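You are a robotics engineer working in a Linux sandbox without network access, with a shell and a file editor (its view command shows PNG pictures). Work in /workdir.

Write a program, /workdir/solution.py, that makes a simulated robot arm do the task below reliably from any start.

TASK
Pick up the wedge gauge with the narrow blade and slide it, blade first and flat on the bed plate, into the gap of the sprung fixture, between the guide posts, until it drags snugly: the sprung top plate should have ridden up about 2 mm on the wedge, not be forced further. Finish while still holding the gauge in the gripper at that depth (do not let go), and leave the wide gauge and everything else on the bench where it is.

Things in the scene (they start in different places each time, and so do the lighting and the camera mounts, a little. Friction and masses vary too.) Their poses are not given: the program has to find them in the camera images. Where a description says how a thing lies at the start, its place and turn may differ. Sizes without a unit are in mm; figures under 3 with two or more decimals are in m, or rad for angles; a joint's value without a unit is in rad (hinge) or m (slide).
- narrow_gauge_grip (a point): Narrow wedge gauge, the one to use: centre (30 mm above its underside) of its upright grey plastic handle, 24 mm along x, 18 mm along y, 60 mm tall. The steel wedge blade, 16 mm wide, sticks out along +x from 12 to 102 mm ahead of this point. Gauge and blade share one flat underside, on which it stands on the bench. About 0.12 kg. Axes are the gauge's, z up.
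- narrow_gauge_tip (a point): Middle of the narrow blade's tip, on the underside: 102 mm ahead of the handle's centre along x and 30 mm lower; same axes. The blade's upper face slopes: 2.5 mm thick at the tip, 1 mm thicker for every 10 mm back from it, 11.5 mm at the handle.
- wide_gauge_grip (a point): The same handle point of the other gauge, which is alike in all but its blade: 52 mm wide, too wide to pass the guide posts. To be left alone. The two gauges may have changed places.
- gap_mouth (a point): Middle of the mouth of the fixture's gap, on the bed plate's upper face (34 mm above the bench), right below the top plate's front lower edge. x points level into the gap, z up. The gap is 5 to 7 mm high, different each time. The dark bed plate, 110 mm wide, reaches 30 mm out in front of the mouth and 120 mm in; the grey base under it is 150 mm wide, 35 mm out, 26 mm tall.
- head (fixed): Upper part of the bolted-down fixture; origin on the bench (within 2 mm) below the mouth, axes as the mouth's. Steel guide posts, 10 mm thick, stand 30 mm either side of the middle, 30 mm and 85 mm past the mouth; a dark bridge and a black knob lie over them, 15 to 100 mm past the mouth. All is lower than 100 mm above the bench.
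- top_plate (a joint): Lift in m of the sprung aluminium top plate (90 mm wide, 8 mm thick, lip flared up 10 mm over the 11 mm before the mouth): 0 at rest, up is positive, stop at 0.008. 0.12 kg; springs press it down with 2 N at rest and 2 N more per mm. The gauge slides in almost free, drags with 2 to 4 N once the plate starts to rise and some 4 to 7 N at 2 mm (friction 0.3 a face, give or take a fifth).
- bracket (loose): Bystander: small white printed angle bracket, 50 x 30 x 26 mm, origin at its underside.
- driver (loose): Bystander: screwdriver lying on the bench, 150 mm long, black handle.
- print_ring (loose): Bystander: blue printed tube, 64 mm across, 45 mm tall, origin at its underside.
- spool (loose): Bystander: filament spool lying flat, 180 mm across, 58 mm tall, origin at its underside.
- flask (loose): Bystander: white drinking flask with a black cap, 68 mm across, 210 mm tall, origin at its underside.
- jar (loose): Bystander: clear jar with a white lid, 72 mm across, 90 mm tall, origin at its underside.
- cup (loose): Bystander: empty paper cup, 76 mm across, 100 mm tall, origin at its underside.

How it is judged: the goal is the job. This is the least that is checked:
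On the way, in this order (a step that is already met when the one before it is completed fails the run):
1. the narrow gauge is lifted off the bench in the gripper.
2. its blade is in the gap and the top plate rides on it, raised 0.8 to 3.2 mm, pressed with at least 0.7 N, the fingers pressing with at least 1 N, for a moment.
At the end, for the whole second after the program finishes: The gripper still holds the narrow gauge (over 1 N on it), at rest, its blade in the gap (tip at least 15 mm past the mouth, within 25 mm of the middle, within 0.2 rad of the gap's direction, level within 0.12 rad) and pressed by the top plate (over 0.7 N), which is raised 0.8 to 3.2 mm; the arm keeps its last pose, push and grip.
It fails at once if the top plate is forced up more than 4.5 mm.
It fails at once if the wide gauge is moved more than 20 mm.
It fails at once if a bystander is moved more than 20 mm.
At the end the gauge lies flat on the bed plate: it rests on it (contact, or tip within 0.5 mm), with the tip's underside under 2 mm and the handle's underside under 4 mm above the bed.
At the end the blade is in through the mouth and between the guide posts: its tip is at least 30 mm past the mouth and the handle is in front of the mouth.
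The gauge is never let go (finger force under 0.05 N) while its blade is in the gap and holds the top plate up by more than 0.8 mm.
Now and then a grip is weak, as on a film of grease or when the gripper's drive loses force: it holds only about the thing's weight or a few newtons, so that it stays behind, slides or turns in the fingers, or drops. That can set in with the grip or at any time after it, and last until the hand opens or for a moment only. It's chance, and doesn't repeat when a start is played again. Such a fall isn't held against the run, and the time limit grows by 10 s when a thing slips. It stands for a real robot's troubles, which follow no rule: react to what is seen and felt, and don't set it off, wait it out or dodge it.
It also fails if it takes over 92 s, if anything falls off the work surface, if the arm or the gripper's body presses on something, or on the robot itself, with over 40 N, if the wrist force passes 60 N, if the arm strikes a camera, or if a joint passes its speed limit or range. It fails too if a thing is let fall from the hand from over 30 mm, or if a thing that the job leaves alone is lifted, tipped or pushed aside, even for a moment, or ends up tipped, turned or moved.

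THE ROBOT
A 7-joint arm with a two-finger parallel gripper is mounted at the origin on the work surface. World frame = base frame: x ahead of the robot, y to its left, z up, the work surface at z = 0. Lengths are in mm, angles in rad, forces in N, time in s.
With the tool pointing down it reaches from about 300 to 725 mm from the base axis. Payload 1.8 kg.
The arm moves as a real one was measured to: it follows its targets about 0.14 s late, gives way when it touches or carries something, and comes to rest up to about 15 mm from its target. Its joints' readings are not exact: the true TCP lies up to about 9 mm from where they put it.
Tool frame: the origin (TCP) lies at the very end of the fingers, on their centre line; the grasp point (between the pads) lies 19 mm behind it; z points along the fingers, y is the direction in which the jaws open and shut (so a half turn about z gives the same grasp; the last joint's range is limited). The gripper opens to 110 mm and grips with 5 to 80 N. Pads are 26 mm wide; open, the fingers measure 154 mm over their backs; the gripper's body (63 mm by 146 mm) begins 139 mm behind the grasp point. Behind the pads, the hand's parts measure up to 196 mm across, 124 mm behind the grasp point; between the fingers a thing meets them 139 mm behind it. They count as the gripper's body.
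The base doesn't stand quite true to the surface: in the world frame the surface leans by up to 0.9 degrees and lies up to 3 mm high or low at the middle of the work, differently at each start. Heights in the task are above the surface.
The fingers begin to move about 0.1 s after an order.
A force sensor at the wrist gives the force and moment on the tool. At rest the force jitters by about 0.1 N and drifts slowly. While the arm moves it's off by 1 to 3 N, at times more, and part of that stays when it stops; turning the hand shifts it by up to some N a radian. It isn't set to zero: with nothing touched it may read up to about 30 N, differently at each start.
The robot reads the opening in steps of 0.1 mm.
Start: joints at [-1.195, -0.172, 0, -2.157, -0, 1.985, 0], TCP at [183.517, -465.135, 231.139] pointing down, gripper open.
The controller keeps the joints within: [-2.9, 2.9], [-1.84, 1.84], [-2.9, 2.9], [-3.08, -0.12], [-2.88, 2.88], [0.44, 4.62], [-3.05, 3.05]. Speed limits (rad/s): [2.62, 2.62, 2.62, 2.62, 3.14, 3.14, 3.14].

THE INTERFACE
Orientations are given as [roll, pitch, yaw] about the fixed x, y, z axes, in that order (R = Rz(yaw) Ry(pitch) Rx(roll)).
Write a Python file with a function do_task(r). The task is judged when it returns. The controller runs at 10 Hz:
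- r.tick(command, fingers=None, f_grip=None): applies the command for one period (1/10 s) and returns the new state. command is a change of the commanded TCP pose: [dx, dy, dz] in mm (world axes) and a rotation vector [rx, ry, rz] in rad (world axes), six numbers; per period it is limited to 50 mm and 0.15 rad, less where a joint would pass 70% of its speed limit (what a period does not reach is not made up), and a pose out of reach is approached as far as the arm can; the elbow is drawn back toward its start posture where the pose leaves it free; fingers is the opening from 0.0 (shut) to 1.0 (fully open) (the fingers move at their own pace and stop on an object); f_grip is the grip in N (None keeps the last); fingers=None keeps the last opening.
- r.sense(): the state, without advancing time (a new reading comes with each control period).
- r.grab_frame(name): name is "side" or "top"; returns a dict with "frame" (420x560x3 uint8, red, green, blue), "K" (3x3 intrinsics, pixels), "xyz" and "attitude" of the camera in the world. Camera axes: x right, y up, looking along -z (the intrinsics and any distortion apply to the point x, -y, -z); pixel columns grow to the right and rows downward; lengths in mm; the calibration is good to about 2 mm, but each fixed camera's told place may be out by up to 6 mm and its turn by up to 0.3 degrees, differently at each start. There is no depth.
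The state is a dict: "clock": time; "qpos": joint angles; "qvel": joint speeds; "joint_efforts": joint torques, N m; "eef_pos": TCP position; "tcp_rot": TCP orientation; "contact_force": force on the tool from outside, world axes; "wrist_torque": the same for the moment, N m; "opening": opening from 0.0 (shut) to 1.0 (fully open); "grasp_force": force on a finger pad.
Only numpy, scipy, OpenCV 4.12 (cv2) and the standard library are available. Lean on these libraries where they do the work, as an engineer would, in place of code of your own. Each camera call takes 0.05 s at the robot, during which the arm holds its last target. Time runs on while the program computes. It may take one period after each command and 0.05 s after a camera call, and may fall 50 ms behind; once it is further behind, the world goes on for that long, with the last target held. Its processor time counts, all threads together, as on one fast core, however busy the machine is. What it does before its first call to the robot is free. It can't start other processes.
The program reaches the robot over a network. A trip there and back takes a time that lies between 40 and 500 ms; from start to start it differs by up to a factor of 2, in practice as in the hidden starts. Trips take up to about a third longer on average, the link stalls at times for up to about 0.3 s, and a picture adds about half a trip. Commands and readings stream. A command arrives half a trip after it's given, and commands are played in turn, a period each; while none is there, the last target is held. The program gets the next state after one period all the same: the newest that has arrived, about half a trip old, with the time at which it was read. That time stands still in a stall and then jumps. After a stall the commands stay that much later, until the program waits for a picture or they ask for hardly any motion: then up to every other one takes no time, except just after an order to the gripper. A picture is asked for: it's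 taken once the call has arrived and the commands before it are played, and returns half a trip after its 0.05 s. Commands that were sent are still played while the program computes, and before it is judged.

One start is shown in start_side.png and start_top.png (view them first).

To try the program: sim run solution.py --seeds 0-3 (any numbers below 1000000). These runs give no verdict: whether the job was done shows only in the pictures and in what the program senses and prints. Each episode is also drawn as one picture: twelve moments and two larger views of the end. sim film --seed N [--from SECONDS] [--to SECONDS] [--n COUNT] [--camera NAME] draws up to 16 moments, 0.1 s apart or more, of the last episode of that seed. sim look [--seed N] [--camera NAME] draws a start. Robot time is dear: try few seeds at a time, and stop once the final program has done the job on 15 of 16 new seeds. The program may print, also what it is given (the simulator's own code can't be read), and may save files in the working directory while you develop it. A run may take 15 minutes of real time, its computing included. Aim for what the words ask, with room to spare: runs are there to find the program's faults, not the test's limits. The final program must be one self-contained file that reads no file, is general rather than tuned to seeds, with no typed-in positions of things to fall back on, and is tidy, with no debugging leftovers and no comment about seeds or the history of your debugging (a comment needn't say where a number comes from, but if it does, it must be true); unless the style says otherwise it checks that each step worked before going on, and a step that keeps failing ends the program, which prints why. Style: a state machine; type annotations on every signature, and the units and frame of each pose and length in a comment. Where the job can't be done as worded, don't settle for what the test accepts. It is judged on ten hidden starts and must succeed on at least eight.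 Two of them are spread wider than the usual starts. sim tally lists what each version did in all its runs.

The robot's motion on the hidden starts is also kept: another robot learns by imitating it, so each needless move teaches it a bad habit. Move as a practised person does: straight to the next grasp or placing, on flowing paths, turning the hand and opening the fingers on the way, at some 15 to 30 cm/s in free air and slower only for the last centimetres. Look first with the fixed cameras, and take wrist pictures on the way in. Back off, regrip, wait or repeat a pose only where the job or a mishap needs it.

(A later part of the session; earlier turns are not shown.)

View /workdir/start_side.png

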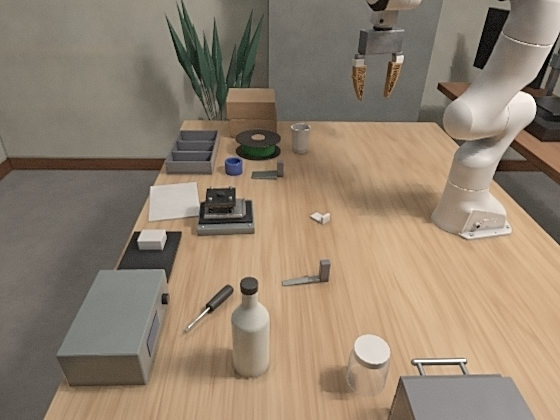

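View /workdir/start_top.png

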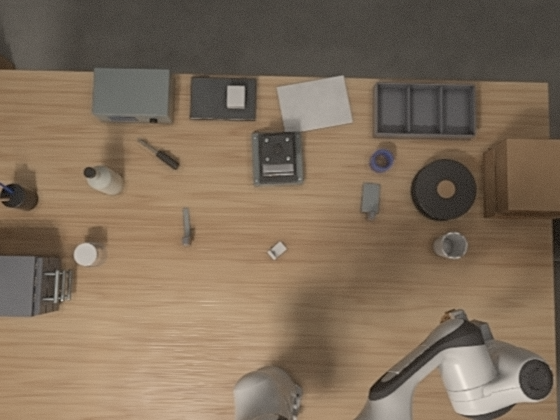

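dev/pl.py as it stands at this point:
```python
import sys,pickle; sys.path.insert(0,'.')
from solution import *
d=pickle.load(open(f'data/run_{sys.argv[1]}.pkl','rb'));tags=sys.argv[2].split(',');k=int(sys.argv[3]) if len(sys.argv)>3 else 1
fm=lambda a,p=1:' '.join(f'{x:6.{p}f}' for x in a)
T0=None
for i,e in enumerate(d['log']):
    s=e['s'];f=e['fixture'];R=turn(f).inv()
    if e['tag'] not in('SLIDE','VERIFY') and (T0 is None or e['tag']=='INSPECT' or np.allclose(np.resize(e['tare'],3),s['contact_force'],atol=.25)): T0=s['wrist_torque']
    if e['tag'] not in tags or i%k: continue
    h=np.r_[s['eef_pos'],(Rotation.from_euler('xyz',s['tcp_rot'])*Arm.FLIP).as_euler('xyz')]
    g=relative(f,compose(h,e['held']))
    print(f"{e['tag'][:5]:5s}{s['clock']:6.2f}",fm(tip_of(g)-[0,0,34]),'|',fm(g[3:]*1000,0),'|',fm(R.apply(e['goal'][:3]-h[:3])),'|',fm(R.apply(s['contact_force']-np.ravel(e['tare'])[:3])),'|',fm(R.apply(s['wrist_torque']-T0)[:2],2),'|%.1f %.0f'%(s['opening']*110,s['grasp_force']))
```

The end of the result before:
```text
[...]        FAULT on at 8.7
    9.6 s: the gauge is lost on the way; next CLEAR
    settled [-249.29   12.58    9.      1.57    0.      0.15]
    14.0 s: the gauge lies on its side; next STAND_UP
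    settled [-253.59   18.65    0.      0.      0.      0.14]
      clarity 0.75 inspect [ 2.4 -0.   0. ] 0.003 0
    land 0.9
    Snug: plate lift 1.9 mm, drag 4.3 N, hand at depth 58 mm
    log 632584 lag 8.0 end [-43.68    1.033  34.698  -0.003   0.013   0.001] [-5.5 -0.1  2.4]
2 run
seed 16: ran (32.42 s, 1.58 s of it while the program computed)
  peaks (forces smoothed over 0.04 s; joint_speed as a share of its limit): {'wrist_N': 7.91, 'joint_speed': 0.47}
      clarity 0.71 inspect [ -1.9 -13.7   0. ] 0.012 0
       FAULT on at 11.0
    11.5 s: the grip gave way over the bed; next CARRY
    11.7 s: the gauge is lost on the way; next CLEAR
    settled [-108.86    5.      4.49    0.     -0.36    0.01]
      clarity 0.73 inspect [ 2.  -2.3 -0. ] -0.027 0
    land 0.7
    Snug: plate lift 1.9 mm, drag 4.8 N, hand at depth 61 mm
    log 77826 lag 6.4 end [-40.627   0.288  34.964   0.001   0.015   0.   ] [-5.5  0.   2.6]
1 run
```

```bash
cd /workdir; python dev/pl.py 538232 GRIP,CARRY,INSPECT | awk '/ 3[2-5]\./' | cut -c1-54,80-; python dev/pl.py 538232 STAND_UP 4 | tail -26|cut -c1-33,56-; sim tally | tail -8; ls -t pics | head -3
```

```bash
cd /workdir; sed -n '/^class Arm/,$p' solution.py
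```

```text
CARRY  7.62  -97.6 -137.6   -4.1 |     14     10    32|    2.2    2.0   -3.1 |  -0.21   0.11 |15.8 70
GRIP  32.44  -81.1   -6.6  -17.1 |     15      6     4|    3.4    3.4   -2.4 |  -0.01   0.03 |60.0 0
GRIP  32.54  -81.4   -7.1  -26.5 |     18      8     4|    3.1    1.9   -2.0 |  -0.03   0.03 |60.0 0
GRIP  32.70  -80.6   -7.4  -32.3 |     18      8     4|    3.6    1.6   -1.4 |  -0.02   0.02 |60.0 0
GRIP  32.80  -80.0   -7.4  -33.3 |     16      7     4|    3.2    1.4   -1.8 |  -0.02   0.01 |60.0 0
GRIP  32.90  -79.8   -7.2  -33.8 |     16      6     4|    3.6    1.6   -1.5 |  -0.01   0.02 |60.0 0
GRIP  32.99  -79.8   -7.2  -34.0 |     15      6     4|    3.7    1.6   -1.4 |  -0.01   0.02 |60.0 0
GRIP  33.08  -79.8   -7.3  -34.0 |     15      6     4|    3.7    1.6   -1.3 |  -0.01   0.01 |45.8 0
GRIP  33.17  -79.8   -7.8  -34.0 |     14      6     4|    3.3    1.7    0.7 |   0.19   0.11 |15.7 69
CARRY 33.29  -78.9   -7.8  -34.0 |     13     -0     4|    2.4    2.0    3.3 |   0.18   0.39 |15.7 69
CARRY 33.41  -78.9   -7.8  -34.0 |     13      0     4|    3.5    1.7   -1.1 |   0.02   0.02 |17.7 4
CARRY 33.51  -79.0   -7.8  -34.1 |     12      0     4|    3.6    1.8   -1.1 |   0.02  -0.01 |17.8 3
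CARRY 33.60  -79.0   -7.8  -34.2 |     12      1     4|    3.7    1.9   -1.2 |   0.04  -0.01 |17.8 3
CARRY 33.70  -79.0   -7.8  -34.2 |     12      1     4|    3.6    1.7   -1.1 |   0.06  -0.02 |17.8 3
CARRY 33.77  -79.0   -7.8  -34.3 |     11      1     4|    3.5    1.7   -1.3 |   0.07  -0.02 |17.8 3
CARRY 33.88  -79.1   -7.8  -34.3 |     11      1     4|    3.6    1.6   -1.1 |   0.07  -0.02 |17.8 3
CARRY 34.01  -79.0   -7.9  -34.0 |     11      1     4|    3.9    1.8   -2.1 |   0.08  -0.01 |17.8 3
CARRY 34.08  -79.5   -8.2  -32.2 |     11      4     4|    3.7    2.1   -2.2 |   0.11   0.00 |17.8 3
CARRY 34.17  -80.4   -9.1  -24.1 |     12     12     4|    3.8    1.8   -3.6 |   0.09   0.01 |17.7 3
CARRY 34.30  -80.2  -10.6   -2.9 |     10     16     4|    3.2    3.1   -2.7 |  -0.01   0.08 |17.1 3
CARRY 34.33  -79.6  -10.8    2.2 |      8     15     3|    3.0    1.5   -2.1 |  -0.02   0.10 |16.2 3
CARRY 34.49  -68.0   -7.8   25.9 |     -7     -4     2|    4.1    0.9    1.7 |   0.02   0.04 |0.6 0
CARRY 45.06  -80.2   -5.1  -17.2 |     13     15     3|    3.2    2.3   -3.0 |  -0.03  -0.03 |14.9 70
STAND 14.82 -315.4 -210.8  156.0  |  107.6  110.1  -31.1 |    4.3    1.6   -0.1 |   0.85  -0.00 |50.0 0
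STAND 15.21 -255.5 -137.7  153.8  |   78.0   84.6  -94.3 |    2.4    2.6    0.9 |   1.12   0.06 |50.0 0
STAND 15.64 -193.3  -64.1  120.0  |   17.4    2.2  -89.5 |    5.7    3.8   -0.5 |   1.43  -0.07 |50.0 0
STAND 16.04 -187.8  -64.7   37.0  |   11.8   -1.9  -16.9 |    1.8    1.4   -1.7 |   1.36   0.03 |50.0 0
STAND 16.45 -180.4  -65.5   18.7  |    4.0   -2.1   -5.3 |    3.6    0.8   -1.3 |   1.24   0.01 |50.0 0
STAND 16.83 -180.6  -61.8   13.6  |    2.9   -6.2   -5.3 |    3.1    1.3   -0.9 |   1.23   0.02 |50.0 0
STAND 17.21 -179.6  -62.2   11.3  |    1.8   -5.7   -6.7 |    3.3    1.4   -1.5 |   1.23   0.02 |50.0 0
STAND 17.57 -178.9  -62.4    8.6  |    1.1   -5.4   -7.7 |    3.2    1.2   -1.3 |   1.22   0.02 |50.0 0
STAND 17.99 -178.4  -62.5    5.0  |    0.6   -5.3   -8.1 |    3.3    1.5   -1.1 |   1.23   0.02 |50.0 0
STAND 18.41 -178.1  -62.7    2.5  |    0.3   -5.0   -9.3 |    1.8    2.7    5.7 |   0.53   0.43 |50.0 3
STAND 18.84 -177.8  -62.7    1.7  |    0.0   -5.0    0.7 |   -1.6    5.4   15.9 |  -0.41   1.36 |50.0 8
STAND 19.25 -177.0  -63.7    2.1  |   -0.7   -4.0    0.2 |   -0.1    5.6   10.0 |   0.67   0.98 |50.0 6
STAND 19.65 -174.5  -64.3    3.0  |   -3.2   -3.5   -1.0 |    3.7    1.8    1.6 |   0.87  -0.08 |21.6 36
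STAND 20.04 -174.6  -64.5    2.7  |   -0.2   -2.7   20.4 |    2.7    3.3    6.1 |   0.44   0.14 |21.6 36
STAND 20.31 -173.5  -65.7    4.5  |   -0.4   -9.9   38.6 |    3.7    2.3   -4.0 |   1.63   0.09 |21.6 35
STAND 20.83 -169.2  -99.1   27.8  |   -4.6    4.9    3.3 |    4.3    1.7   -0.9 |   0.79  -0.05 |21.6 35
STAND 21.22 -189.4  -91.2  -12.3  |   15.3   -8.9    1.9 |    2.5    2.5   -2.8 |  -0.25  -0.04 |21.6 35
STAND 21.62 -192.0  -78.6  -42.5  |   16.6   -1.0   -9.1 |    3.5    1.4   -2.6 |  -1.41  -0.10 |21.6 35
STAND 22.02 -185.4  -64.5  -72.8  |    9.2    2.5    2.9 |    2.7    1.1   -0.2 |  -1.35  -0.14 |21.6 35
STAND 22.44 -180.2  -60.3  -74.4  |    4.3    1.1   -1.4 |    2.7    1.5   -0.0 |  -1.36  -0.12 |21.6 35
STAND 22.80 -179.1  -58.8  -75.1  |    3.4    0.7   -1.6 |    2.6    0.7    3.1 |  -0.79   0.07 |21.6 35
STAND 23.24 -178.3  -57.4  -75.7  |    2.6    0.3    4.7 |    1.8    0.1    6.0 |  -0.13   0.23 |21.6 35
STAND 23.63 -177.7  -57.5  -75.4  |    2.0    0.3    4.5 |    2.5    1.3    1.6 |  -0.97   0.02 |21.6 35
STAND 24.05 -178.7  -57.2  -78.2  |    2.6   -2.6    9.6 |    3.7    1.7   -1.5 |  -1.67  -0.12 |49.9 0
STAND 24.43 -178.2  -57.8  -79.8  |    3.8  -37.5   45.1 |    3.4    1.6   -1.1 |  -1.66  -0.11 |50.0 0
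STAND 24.85 -177.3  -72.1  -65.8  |    3.6  -35.5   43.0 |    4.4    1.7   -2.1 |  -1.66  -0.12 |50.0 0
version 11, dev/rec.py: 1 runs, on seeds 14; peak wrist force 9 N, highest fall 44 mm, largest shift of a thing to be left alone 0 mm
version 12, dev/rec.py: 1 runs, on seeds 16; peak wrist force 10 N, highest fall 15 mm, largest shift of a thing to be left alone 24 mm
version 13, dev/rec.py: 1 runs, on seeds 11; peak wrist force 6 N, highest fall 1 mm, largest shift of a thing to be left alone 0 mm
version 14, dev/rec.py: 1 runs, on seeds 14; peak wrist force 10 N, highest fall 30 mm, largest shift of a thing to be left alone 0 mm
version 15, dev/rec.py: 1 runs, on seeds 16; peak wrist force 8 N, highest fall 13 mm, largest shift of a thing to be left alone 0 mm
version 16, dev/rec.py: 2 runs, on seeds 14-15; peak wrist force 20 N, highest fall 48 mm, largest shift of a thing to be left alone 0 mm
version 17, dev/rec.py: 1 runs, on seeds 16; peak wrist force 8 N, highest fall 14 mm, largest shift of a thing to be left alone 0 mm
The program as it stands hasn't run.
film_48_16.png
film_47_15.png
film_47_14.png
```

```text
class Arm:
    """The hand's commanded and measured pose, and smooth moves."""

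    FLIP = Rotation.from_euler("x", np.pi)  # between the tool frame and the hand frame
    SPEED, ACCELERATION = 280.0, 550.0      # mm/s, mm/s^2

    def __init__(self, robot: Any) -> None:
        self.robot = robot
        self.state = robot.sense()
        self.goals = [self.pose]  # every commanded hand pose, a period apart
        self.lag = 6.0            # periods from a command to the reading that shows it done

    @property
    def pose(self) -> Array:
        """The hand's measured pose."""
        tool = Rotation.from_euler("xyz", self.state["tcp_rot"])
        return np.r_[self.state["eef_pos"], (tool * self.FLIP).as_euler("xyz")]

    @property
    def goal(self) -> Array:
        """The hand's commanded pose."""
        return self.goals[-1].copy()

    @property
    def pending(self) -> Array:
        """The change of pose that has been commanded but does not show in the readings yet."""
        return self.goals[-1] - self.goals[max(len(self.goals) - 1 - round(self.lag), 0)]

    @property
    def wrench(self) -> Array:
        """Force (N) and moment (N m) on the tool as two rows; world axes, not zeroed."""
        return np.array([self.state["contact_force"], self.state["wrist_torque"]])

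    @property
    def opening(self) -> float:
        """Gap between the pads, mm."""
        return float(self.state["opening"]) * FULL_OPENING

    @property
    def holding(self) -> bool:
        """Whether the pads are as far apart as the handle is thick."""
        return 12.0 < self.opening < 21.0

    @property
    def firm(self) -> bool:
        """Whether the handle is held with about the force ordered."""
        return self.holding and self.state["grasp_force"] > 0.6 * GRIP_FORCE

    def send(self, goal: Array, opening: float | None = None, grip: float | None = None) -> None:
        """Command a hand pose for one period; opening in mm, grip in N."""
        last = self.goals[-1]
        command = np.r_[goal[:3] - last[:3], (turn(goal) * turn(last).inv()).as_rotvec()]
        self.state = self.robot.tick(command, None if opening is None else opening / FULL_OPENING, grip)
        self.goals.append(goal.copy())
        recent = np.array(self.goals[:-16:-1])[:, :3]
        behind = int(np.linalg.norm(recent - self.state["eef_pos"], axis=1).argmin())
        if behind + 1 < len(recent) and np.linalg.norm(recent[behind] - recent[behind + 1]) > 12:
            self.lag += 0.2 * (behind - self.lag)

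    def picture(self, camera: str) -> View:
        """Take a picture once the commands so far are played."""
        view = View(self.robot.grab_frame(camera))
        self.state = self.robot.sense()
        self.goals += [self.goal] * round(self.lag)
        return view

    def move(self, guides: Sequence[Array], opening: float | None = None, grip: float | None = None) -> None:
        """Follow a route to its end; opening in mm, grip in N."""
        for goal in self.route(guides):
            self.send(goal, opening, grip)

    def wait(self, done: Callable[[], bool], opening: float, grip: float | None = None) -> bool:
        """Hold still while the fingers carry out an order (mm, N); whether they did in time."""
        for _ in range(round(self.lag) + 10):
            self.send(self.goal, opening, grip)
            if done():
                return True
        return False

    def touch_below(self) -> bool:
        """Sink slowly until something bears the hand up, then ease off; whether it did within 40 mm."""
        forces = []
        for _ in range(40):
            self.send(self.goal - pose_of(z=1.0))
            forces.append(self.wrench[0, Z])
            if len(forces) > self.lag + 2 and min(forces[-2:]) > np.median(forces) + 2.0:
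                self.move([self.goal + pose_of(z=self.lag + 2)])
                return True
        return False

    def route(self, guides: Sequence[Array], last_stretch: float = 15.0) -> Array:
        """Hand poses, a period apart, on a spline that guide poses shape; slow over the last stretch (mm)."""
        points = np.array([self.goal, *guides])
        degree = min(3, len(points) - 1)
        knots = np.r_[[0.0] * degree, np.linspace(0, 1, len(points) - degree + 1), [1.0] * degree]
        curve = BSpline(knots, points, degree)(np.linspace(0, 1, 400))
        steps = np.linalg.norm(np.diff(curve, axis=0) * pose_of(1, 1, 1, 250, 250, 250), axis=1) + 1e-6  # mm
        done = np.cumsum(steps) - steps / 2
        left = steps.sum() - done
        braking = np.maximum(left - last_stretch, 0) + np.minimum(left, last_stretch) * 0.25
        speed = np.minimum(np.sqrt(2 * self.ACCELERATION * np.minimum(done, braking)), self.SPEED)
        times = np.r_[0, np.cumsum(steps / speed)]
        ticks = np.linspace(0, times[-1], int(times[-1] / PERIOD) + 2)[1:]
        return np.column_stack([np.interp(ticks, times, column) for column in curve.T])


# ---------------------------------------------------------------- the job

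def smoothed(readings: Array) -> Array:
    """Means over five readings running."""
    return np.convolve(readings, np.ones(5) / 5, "valid")


class Trace:
    """What was felt on the way into the gap, and what it tells of the top plate."""

    FIRST_DEPTH = 10.0  # mm: the plate cannot be met before this

    def __init__(self) -> None:
        # Depths in mm; the resistance in N as the wrist's force (drags) and its moment (strains) show it.
        self.depths, self.drags, self.strains = np.zeros((3, 0))
        self.onset: float | None = None  # mm: depth at which the plate began to rise

    def add(self, depth: float, drag: float, strain: float) -> None:
        """Take in a reading, and fit the step and ramp of the plate's load to the readings so far."""
        if depth < self.FIRST_DEPTH:
            return
        self.depths = np.append(self.depths, depth)
        self.drags = np.append(self.drags, drag)
        self.strains = np.append(self.strains, strain)
        resistance = (self.drags + self.strains) / 2
        resisting = smoothed(resistance) > 1.1
        if len(resistance) < 5 or not resisting.any():
            return
        first = self.depths[resisting.argmax() + 2]
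        early = self.depths < first + 10
        onsets = first + np.arange(-4.0, 6.1, 0.5)
        past = self.depths[early] - onsets[:, None]
        loads = PLATE_LOAD * np.clip(past / 3 + 1, 0, 1) + PLATE_RATE * BLADE_SLOPE * np.maximum(past, 0)
        gains = loads @ resistance[early] / ((loads ** 2).sum(axis=1) + 1e-6)
        gains = np.clip(gains, 0.8 * DRAG_PER_LOAD, 1.3 * DRAG_PER_LOAD)
        self.onset = float(onsets[np.abs(resistance[early] - gains[:, None] * loads).sum(axis=1).argmin()])

    @property
    def peak(self) -> float:
        """The greatest resistance so far, N."""
        return float(self.strains.max(initial=0.0))

    @property
    def lift(self) -> float:
        """The plate's rise (mm): by the hand's travel while the resistance grew, unless it grew too little."""
        if self.onset is None:
            return 0.0
        end = np.argmax(self.strains > self.peak - 0.05)
        slack = self.strains < np.maximum.accumulate(self.strains) - 0.5
        travel = self.depths[end] - self.onset - np.diff(self.depths)[:end] @ slack[1:end + 1]
        first_drags = self.drags[self.depths > self.onset][:4]
        if travel < 0 or len(first_drags) < 4:
            return 0.0
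        growth = smoothed(self.drags).max() - first_drags.mean()
        return float(min(travel * BLADE_SLOPE, 0.3 + growth / (0.8 * DRAG_PER_LOAD * PLATE_RATE)))

    @property
    def slipped(self) -> bool:
        """Whether the hand has gone on without the gauge: the resistance fell, stalled or never came."""
        if self.onset is None:
            return self.depths.max(initial=0.0) > LATEST_ONSET + 12
        stretch = 6.0  # mm
        growth = DRAG_PER_LOAD * PLATE_RATE * BLADE_SLOPE * stretch  # N, when all is well
        recent = self.strains[self.depths > self.depths[-1] - stretch]
        stalled = self.depths[-1] > self.onset + stretch and np.ptp(recent) < growth / 4
        return stalled or self.strains[-2:].max() < self.peak - 0.6


class Step(Enum):
    SURVEY = auto()    # find the gauge and the fixture
    REACH = auto()     # bring the open fingers round the handle
    GRIP = auto()
    CARRY = auto()     # to just in front of the bed
    INSPECT = auto()   # see how the gauge sits in the hand, and where its tip is
    LAND = auto()      # glide down until the blade touches the bed
    SLIDE = auto()     # push in by feel
    VERIFY = auto()    # come to rest and judge how far the plate has risen
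    DONE = auto()
    # Only after a mishap:
    BACK_OFF = auto()  # draw back until the plate is down
    SET_DOWN = auto()  # stand the gauge on the bench again
    REGRIP = auto()    # let go and see where the handle is
    CLEAR = auto()     # get out of the top camera's way and look for the gauge
    STAND_UP = auto()  # right a gauge that has toppled


class Job:
    """The state machine: each step's method does it, checks it and returns the next step."""

    TRIES = 5          # of any one step
    TIME_LIMIT = 86.0  # s, after which no step is begun

    def __init__(self, robot: Any) -> None:
        self.arm = Arm(robot)
        self.home = self.arm.pose
        self.empty: dict[str, View] = {}  # each camera's first picture, with the gauge painted out
        self.fixture = pose_of()          # as the arm's readings have it
        self.fixture_side = pose_of()     # as the side camera has it
        self.fixture_top = pose_of()      # as the top camera has it
        self.gauge = pose_of()            # where the gauge waits to be gripped
        self.stand = pose_of()            # where it stood on the bench
        self.held = pose_of()             # the gripped gauge, hand frame
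        self.turned = 0.0                 # rad of pitch by which it was seen to have turned in the pads
        self.doubts = 0                   # signs since the last grip that it gave way
        self.sightline = np.zeros(3)      # mm, fixture frame: along it the side camera cannot place the blade
        self.tare = np.zeros((2, 3))      # N and N m, world: the wrench with the gauge in free air
        self.trace = Trace()              # what was felt on the way into the gap

    def run(self) -> None:
        step, tries = Step.SURVEY, Counter[Step]()
        while step is not Step.DONE:
            tries[step] += 1
            if tries[step] > self.TRIES:
                raise Failure(f"{step.name} was tried {self.TRIES} times and the job is still not done")
            if self.arm.state["clock"] > self.TIME_LIMIT:
                raise Failure(f"no time is left for {step.name}")
            step = getattr(self, step.name.lower())()

    def mishap(self, what: str, remedy: Step) -> Step:
        """Report what went wrong and pass on the step that mends it."""
        print(f"{self.arm.state['clock']:.1f} s: {what}; next {remedy.name}")
        return remedy

    # ------------------------------------------------------------ what is known of the held gauge

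    @property
    def inserted(self) -> Array:
        """The held gauge's pose in the fixture frame, by the arm's readings."""
        return relative(self.fixture, compose(self.arm.pose, self.held))

    @property
    def depth(self) -> float:
        """The held gauge's depth (mm), by the arm's readings."""
        return float(tip_of(self.inserted)[X])

    @property
    def pending(self) -> Array:
        """The hand's motion that is still to show in the readings (mm, rad; fixture axes)."""
        pending = self.arm.pending
        return np.r_[turn(self.fixture).inv().apply(pending[:3]), pending[3:]]

    @property
    def felt(self) -> Array:
        """Force of the fixture on the gauge (N, fixture axes)."""
        return turn(self.fixture).inv().apply(self.arm.wrench - self.tare)[0]

    @property
    def strain(self) -> float:
        """Resistance to the gauge (N) as the wrist's moment shows it: much steadier than the force reading."""
        return float(turn(self.fixture).inv().apply(self.arm.wrench - self.tare)[1, Y] / WRIST_LEVER)

    def feel(self) -> None:
        """Add the present reading to the trace."""
        drag = -self.felt[X] - FRICTION * self.felt[Z]  # less the friction due to the hand's own press
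        self.trace.add(self.depth, drag, self.strain)

    def hand_for(self, gauge: Array) -> Array:
        """The hand pose that gives the held gauge a pose."""
        return compose(gauge, relative(self.held, pose_of()))

    def sight(self, guesses: Sequence[Array]) -> Array | None:
        """The gauge's pose in a new side picture, near a guess (all fixture frame); None if it does not show."""
        side = self.arm.picture("side")
        hand = compose(self.fixture_side, relative(self.fixture, self.arm.pose))
        hidden = side.silhouette([place(hand, FINGERS), place(self.fixture_side, HEAD)])
        pose, clarity = sight_gauge(side, self.empty["side"], [compose(self.fixture_side, g) for g in guesses], hidden)
        seen = relative(self.fixture_side, pose)
        self.sightline = place(seen, BLADE_MIDDLE) - local(self.fixture_side, side.centre)
        return seen if clarity > 0.22 else None

    def approach(self, grasp: Array, opening: float) -> None:
        """Sweep over everything low on the bench and come down on a hand pose, opening (mm) on the way."""
        guides = [compose(grasp, pose_of(z=55)), grasp]
        above = grasp + pose_of(z=125)
        distance = np.linalg.norm((self.arm.goal - above)[:2])
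        if distance > 100:
            near = np.r_[(above + (self.arm.goal - above) * min(90 / distance, 0.5))[:3], grasp[3:]]
            guides = [near, above, *guides]
        self.arm.move(guides, opening)

    def steer(self, forward: float, up: float) -> None:
        """One period along the gap and up (mm), easing the blade onto the middle line and level."""
        error = self.inserted + self.pending - pose_of(pitch=0.004)
        limit = pose_of(y=2.0, roll=0.01, pitch=0.01, yaw=0.02)
        change = np.clip(-0.15 * error, -limit, limit)
        change[:3] = turn(self.fixture).apply([forward, change[Y], up])
        self.arm.send(self.arm.goal + change)

    def glide(self, forward: float) -> None:
        """One period along the gap (mm), keeping the blade lightly on the bed but the handle not below it."""
        by_force = 0.25 * (self.felt[Z] - 0.8 * self.pending[Z] - BED_PRESS)
        by_height = 0.4 * (BED_HEIGHT - 2.0 - self.inserted[Z] - self.pending[Z])
        self.steer(forward, float(np.clip(max(by_force, by_height), -0.7, 1.2)))

    # ------------------------------------------------------------ the steps

    def survey(self) -> Step:
        top, side = self.arm.picture("top"), self.arm.picture("side")
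        fixture = find_fixture(top)
        if fixture is None:
            return self.mishap("the fixture is not seen", Step.SURVEY)
        gauge = find_gauge(top, fixture)
        if gauge is None:
            return self.mishap("the narrow gauge is not seen", Step.SURVEY)
        self.fixture_side = refine(side, FIXTURE, fixture, [X, Y, YAW], rounds=12)[0]
        discord = pose_of(*(self.fixture_side - fixture)[:2])
        top.erase(gauge)
        side.erase(gauge + discord)
        self.empty = {"top": top, "side": side}
        # Each camera is a little out; the side one more so along its line of sight, the world's y.
        shift = discord * pose_of(0.5, 0.3)
        self.fixture_top, self.fixture = fixture, fixture + shift
        self.gauge = self.stand = gauge + shift
        return Step.REACH

    def reach(self) -> Step:
        self.approach(compose(self.gauge, pose_of(z=GRIP_HEIGHT)), OPEN)
        self.arm.send(self.arm.goal)
        return Step.GRIP

    def grip(self) -> Step:
        self.arm.wait(lambda: self.arm.firm or self.arm.opening < 8, 0.0, GRIP_FORCE)
        if not self.arm.holding:
            return self.mishap("the fingers missed the handle", Step.CLEAR)
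        if not self.arm.firm:
            self.arm.wait(lambda: self.arm.opening > 24, 34.0)
            return self.mishap("the grip is weak", Step.GRIP)
        self.held = relative(self.arm.pose, self.gauge)
        self.held[[Y, ROLL, YAW]] = 0  # the pads centre and square the handle
        self.doubts, self.trace = 0, Trace()
        return Step.CARRY

    def carry(self) -> Step:
        start = self.inserted
        tip = tip_of(start)
        at_fixture = tip[X] > HOVER_DEPTH + 8 and abs(tip[Y]) < 60 and tip[Z] > 20
        if at_fixture and tip[X] > 0:
            self.arm.move([self.arm.goal - self.arm.pose + self.hand_for(
                compose(self.fixture, pose_of(start[X], start[Y], BED_HEIGHT, yaw=start[YAW])))])
            return Step.SLIDE
        hover = pose_of(HOVER_DEPTH - BLADE_TIP, 0, BED_HEIGHT + 16)
        if at_fixture:
            guides = [start + pose_of(-20, 0, 12), hover + pose_of(-10, 0, 5), hover]
        else:
            clear = pose_of(min(start[X], hover[X]) - 10, 0.55 * start[Y], 68, yaw=0.4 * start[YAW])
            guides = [start + pose_of(z=35), start + pose_of(z=65), clear, hover + pose_of(-15, 0, 11), hover]
        for goal in self.arm.route([self.hand_for(compose(self.fixture, guide)) for guide in guides]):
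            self.arm.send(goal)
            if not self.arm.holding:
                return self.mishap("the gauge is lost on the way", Step.CLEAR)
            if not self.arm.firm:
                self.doubts = max(self.doubts, 1)
        self.arm.send(self.arm.goal)
        return Step.INSPECT

    def inspect(self) -> Step:
        aim = relative(self.fixture, compose(self.arm.goal, self.held))
        pads = pose_of(z=GRIP_HEIGHT + PAD_CENTRE)  # gauge frame
        seen = self.sight([compose(compose(aim, pads + pose_of(pitch=pitch)), -pads)
                           for pitch in np.arange(-0.3, 1.31, 0.1)])
        if not self.arm.holding:
            return self.mishap("the gauge is lost", Step.CLEAR)
        if seen is None:
            return self.mishap("the gauge is not where the hand should have it", Step.SET_DOWN)
        expected = self.inserted
        self.turned = seen[PITCH] - expected[PITCH] - BLADE_TILT_BIAS
        # Heights are well known from the arm, so what is amiss in the picture is put down to x and y.
        error = place(seen, BLADE_MIDDLE) - place(expected, BLADE_MIDDLE)
        error -= self.sightline * error[Z] / self.sightline[Z]
        print('inspect', error.round(1), round(self.turned, 3), self.doubts)
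        if (abs(self.turned) > (0.04 if self.doubts else 0.1) or np.linalg.norm(error) > 28
                or self.doubts > 1 or not self.arm.firm):
            self.held[PITCH] += self.turned
            return self.mishap(f"the grip has given way (gauge turned {self.turned:.2f} rad)", Step.SET_DOWN)
        self.fixture = compose(self.fixture, pose_of(*-error))
        return Step.LAND

    def land(self) -> Step:
        wrenches = []
        for _ in range(80):
            wrenches.append(self.arm.wrench)
            forces = turn(self.fixture).inv().apply((np.array(wrenches[-3:]) - self.tare)[:, 0])
            tip = tip_of(self.inserted) - [0, 0, BED_HEIGHT]  # mm from the mouth, fixture axes
            if not self.arm.holding:
                return self.mishap("the gauge is lost over the bed", Step.CLEAR)
            if not self.arm.firm:
                return self.doubt("the grip gave way over the bed")
            if len(wrenches) <= 5 or tip[X] < HOVER_DEPTH + 6:
                self.tare = np.median(wrenches[-8:], axis=0)
            elif forces[:, Z].min() > 0.6 and forces[-1, Z] > 1.0:
                return self.touch_down(tip[Z] + 0.3 * self.felt[Z])  # the tip gives about 0.3 mm per N
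            elif forces[-2:, X].max() < -3.0:
                return self.doubt("the blade ran into something")
            if tip[Z] < -9:
                break
            coming = tip + self.pending[:3]
            forward = np.clip(0.25 * (-10 - coming[X]), 0, 3.5)
            down = np.clip(0.25 * (coming[Z] - 5), 0.7 if coming[X] > BED_EDGE + 6 else -1.5, 2.0)
            self.steer(float(forward), -float(down))
        return self.doubt("the bed was not felt")

    def doubt(self, what: str) -> Step:
        """Go back for another look at the gauge in the hand."""
        self.doubts += 1
        return self.mishap(what, Step.CARRY)

    def touch_down(self, height: float) -> Step:
        """Take in that the tip met the bed at what was thought to be this height (mm) above it."""
        print('land', round(height, 1))
        if height > 8.0:
            return self.doubt("the blade touched too early")
        # An early touch together with a drooping look means that the gauge has turned in the pads.
        droop = (2 * height / BLADE_TIP + self.turned) / 3
        droop -= np.clip(droop, -0.03, 0.03)
        self.held[PITCH] += droop
        self.fixture = compose(self.fixture, pose_of(*self.sightline / self.sightline[Z] * (height - droop * BLADE_TIP)))
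        return Step.SLIDE

    def slide(self) -> Step:
        for _ in range(120):
            self.feel()
            if not self.arm.holding:
                return self.mishap("the gauge is lost at the gap", Step.REGRIP)
            # A weakly held gauge is first taken far enough in for the gap to keep it when it is let go.
            if self.trace.slipped or (not self.arm.firm and self.depth > Trace.FIRST_DEPTH):
                return self.mishap("the grip gives way in the gap", Step.VERIFY)
            if self.strain > 10.0:
                return self.mishap("the blade is jammed", Step.BACK_OFF)
            onset = LATEST_ONSET + 5 if self.trace.onset is None else self.trace.onset
            left = onset + SNUG_LIFT / BLADE_SLOPE - self.depth - 0.75 * self.pending[X]
            if left < 0.4:
                return Step.VERIFY
            speed = 2.4 if self.depth + self.pending[X] < 20 else 1.4  # mm per period
            self.glide(min(speed, 0.4 + 0.3 * left))
        return self.mishap("the blade does not advance", Step.VERIFY)

    def verify(self) -> Step:
        for _ in range(round(self.arm.lag) + 2):  # until the readings show the hand at rest
            self.arm.send(self.arm.goal)
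            self.feel()
        if not self.arm.holding:
            return self.mishap("the gauge is lost at the gap", Step.REGRIP)
        report = f"plate lift {self.trace.lift:.1f} mm, drag {self.trace.peak:.1f} N, hand at depth {self.depth:.0f} mm"
        if abs(self.trace.lift - SNUG_LIFT) < 0.6 and self.arm.firm:
            print(f"Snug: {report}")
            return Step.DONE
        return self.mishap(f"not snug or not firmly held ({report})", Step.BACK_OFF)

    def back_off(self) -> Step:
        """The hand may open only with the plate down: if it was hardly touched, or once its drag is felt to end."""
        if self.trace.peak < 2.5:
            return Step.REGRIP
        start, pulls = self.depth, []
        travel = start - (self.trace.onset or 0.0) + 5  # mm
        for _ in range(70):
            wound_up = (turn(self.fixture).inv().apply((self.arm.goal - self.arm.pose)[:3])[X] < -16)
            self.glide(-1.0 if wound_up else -3.0)
            pulls.append(-self.strain)
            if max(pulls) > 1.6 and max(pulls[-3:]) < 0.9 or not self.arm.holding:
                return Step.REGRIP
            if start - self.depth > travel:
                break
        if self.trace.lift > 0.8:
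            raise Failure(f"the weak grip moves the gauge neither way; held at a lift of {self.trace.lift:.1f} mm")
        return Step.REGRIP

    def set_down(self) -> Step:
        """Touch the bench with the tip, then swing the loosely held handle down about it."""
        droop = float(np.clip(self.held[PITCH], 0.0, 1.2))
        pads = np.array([-BLADE_TIP, 0, GRIP_HEIGHT + PAD_CENTRE])  # mm from the tip, gauge axes
        arc = [compose(self.stand, pose_of(*(place(pose_of(BLADE_TIP, pitch=pitch), pads) - [0, 0, PAD_CENTRE])))
               for pitch in np.linspace(droop, 0, 4)]
        height = max(arc[0][Z] + 55, self.arm.goal[Z])
        over = [np.r_[pose[:2], height, pose[3:]] for pose in (self.arm.goal - pose_of(20), arc[0])]
        self.arm.move([*over, arc[0] + pose_of(z=30), arc[0] + pose_of(z=2)])
        self.arm.move([*arc[1:-1], arc[-1] - pose_of(z=4)], 0.0, LIGHT_GRIP)
        self.arm.send(self.arm.goal)
        self.held = pose_of(z=-GRIP_HEIGHT)
        return Step.REGRIP

    def regrip(self) -> Step:
        self.arm.wait(lambda: self.arm.opening > 30, OPEN)
        guess = self.inserted
        on_bench = guess[Z] < BED_HEIGHT / 2
        guess[[Z, ROLL, PITCH]] = 0.0 if on_bench else BED_HEIGHT, 0.0, 0.0
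        self.arm.move([self.arm.goal + pose_of(z=65)])
        self.arm.send(self.arm.goal)
        seen = self.sight([guess])
        print('regrip', guess.round(2), None if seen is None else seen.round(2))
        if seen is None or abs(seen[PITCH]) > 0.25:
            return self.mishap("the gauge is not standing under the hand", Step.CLEAR)
        # It cannot have moved sideways between the fingers, which fixes its place along the line of sight.
        across = turn(guess).apply([0, 1, 0])
        seen[:3] -= self.sightline * (across @ (seen - guess)[:3]) / (across @ self.sightline)
        self.gauge = compose(self.fixture, settled(seen))
        return Step.REACH

    def clear(self) -> Step:
        here = self.arm.goal
        raised = np.r_[here[:2], self.home[Z] - 50, here[3:]]
        self.arm.move([(here + raised) / 2, raised, self.home], OPEN)
        gauge = find_fallen_gauge(self.arm.picture("top"), self.empty["top"], self.fixture_top)
        if gauge is None:
            raise Failure("the gauge is not seen on the bench")
        self.gauge = gauge + pose_of(*(self.fixture - self.fixture_top)[:3])
        print('settled', relative(self.fixture, self.gauge).round(2))
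        if abs(gauge[ROLL]) > 1:
            return self.mishap("the gauge lies on its side", Step.STAND_UP)
        return Step.REACH

    def stand_up(self) -> Step:
        """Take the handle with the hand leaning over its top end, and roll the gauge up onto its underside."""
        side = np.sign(self.gauge[ROLL])
        lean, roll = 0.55, 1.35  # rad; from the rest of the quarter turn the gauge tips upright by itself
        edge = compose(self.gauge, pose_of(y=-side * HANDLE_HALF_WIDTH, roll=-self.gauge[ROLL]))  # level, on the bench
        quarter = -np.pi / 2 * np.sign(edge[YAW] - np.arctan2(edge[Y], edge[X]))  # jaws along the blade
        pinch = compose(pose_of(0, -side * 40, 21, roll=side * lean), pose_of(yaw=quarter))  # edge frame
        self.approach(compose(edge, pinch), 50.0)
        if not self.arm.touch_below():
            return self.mishap("the bench was not felt", Step.CLEAR)
        if not self.arm.wait(lambda: self.arm.opening < 27, 0.0, GRIP_FORCE / 2) or self.arm.opening < 15:
            return self.mishap("the fingers missed the handle", Step.CLEAR)
        hand = relative(edge, self.arm.pose)
        self.arm.move([compose(compose(edge, pose_of(z=up, roll=-side * roll * share)), hand)
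                       for up, share in ((15, 0), (20, 0.33), (20, 0.67), (18, 1), (10, 1))])
        self.arm.touch_below()
        self.arm.wait(lambda: self.arm.opening > 40, 50.0)
        self.arm.move([compose(self.arm.goal, pose_of(z=70))])
        return Step.CLEAR


def do_task(r: Any) -> None:
    """Do the job with the robot r."""
    try:
        Job(r).run()
    except Failure as failure:
        print(f"Stopped: {failure}")
```

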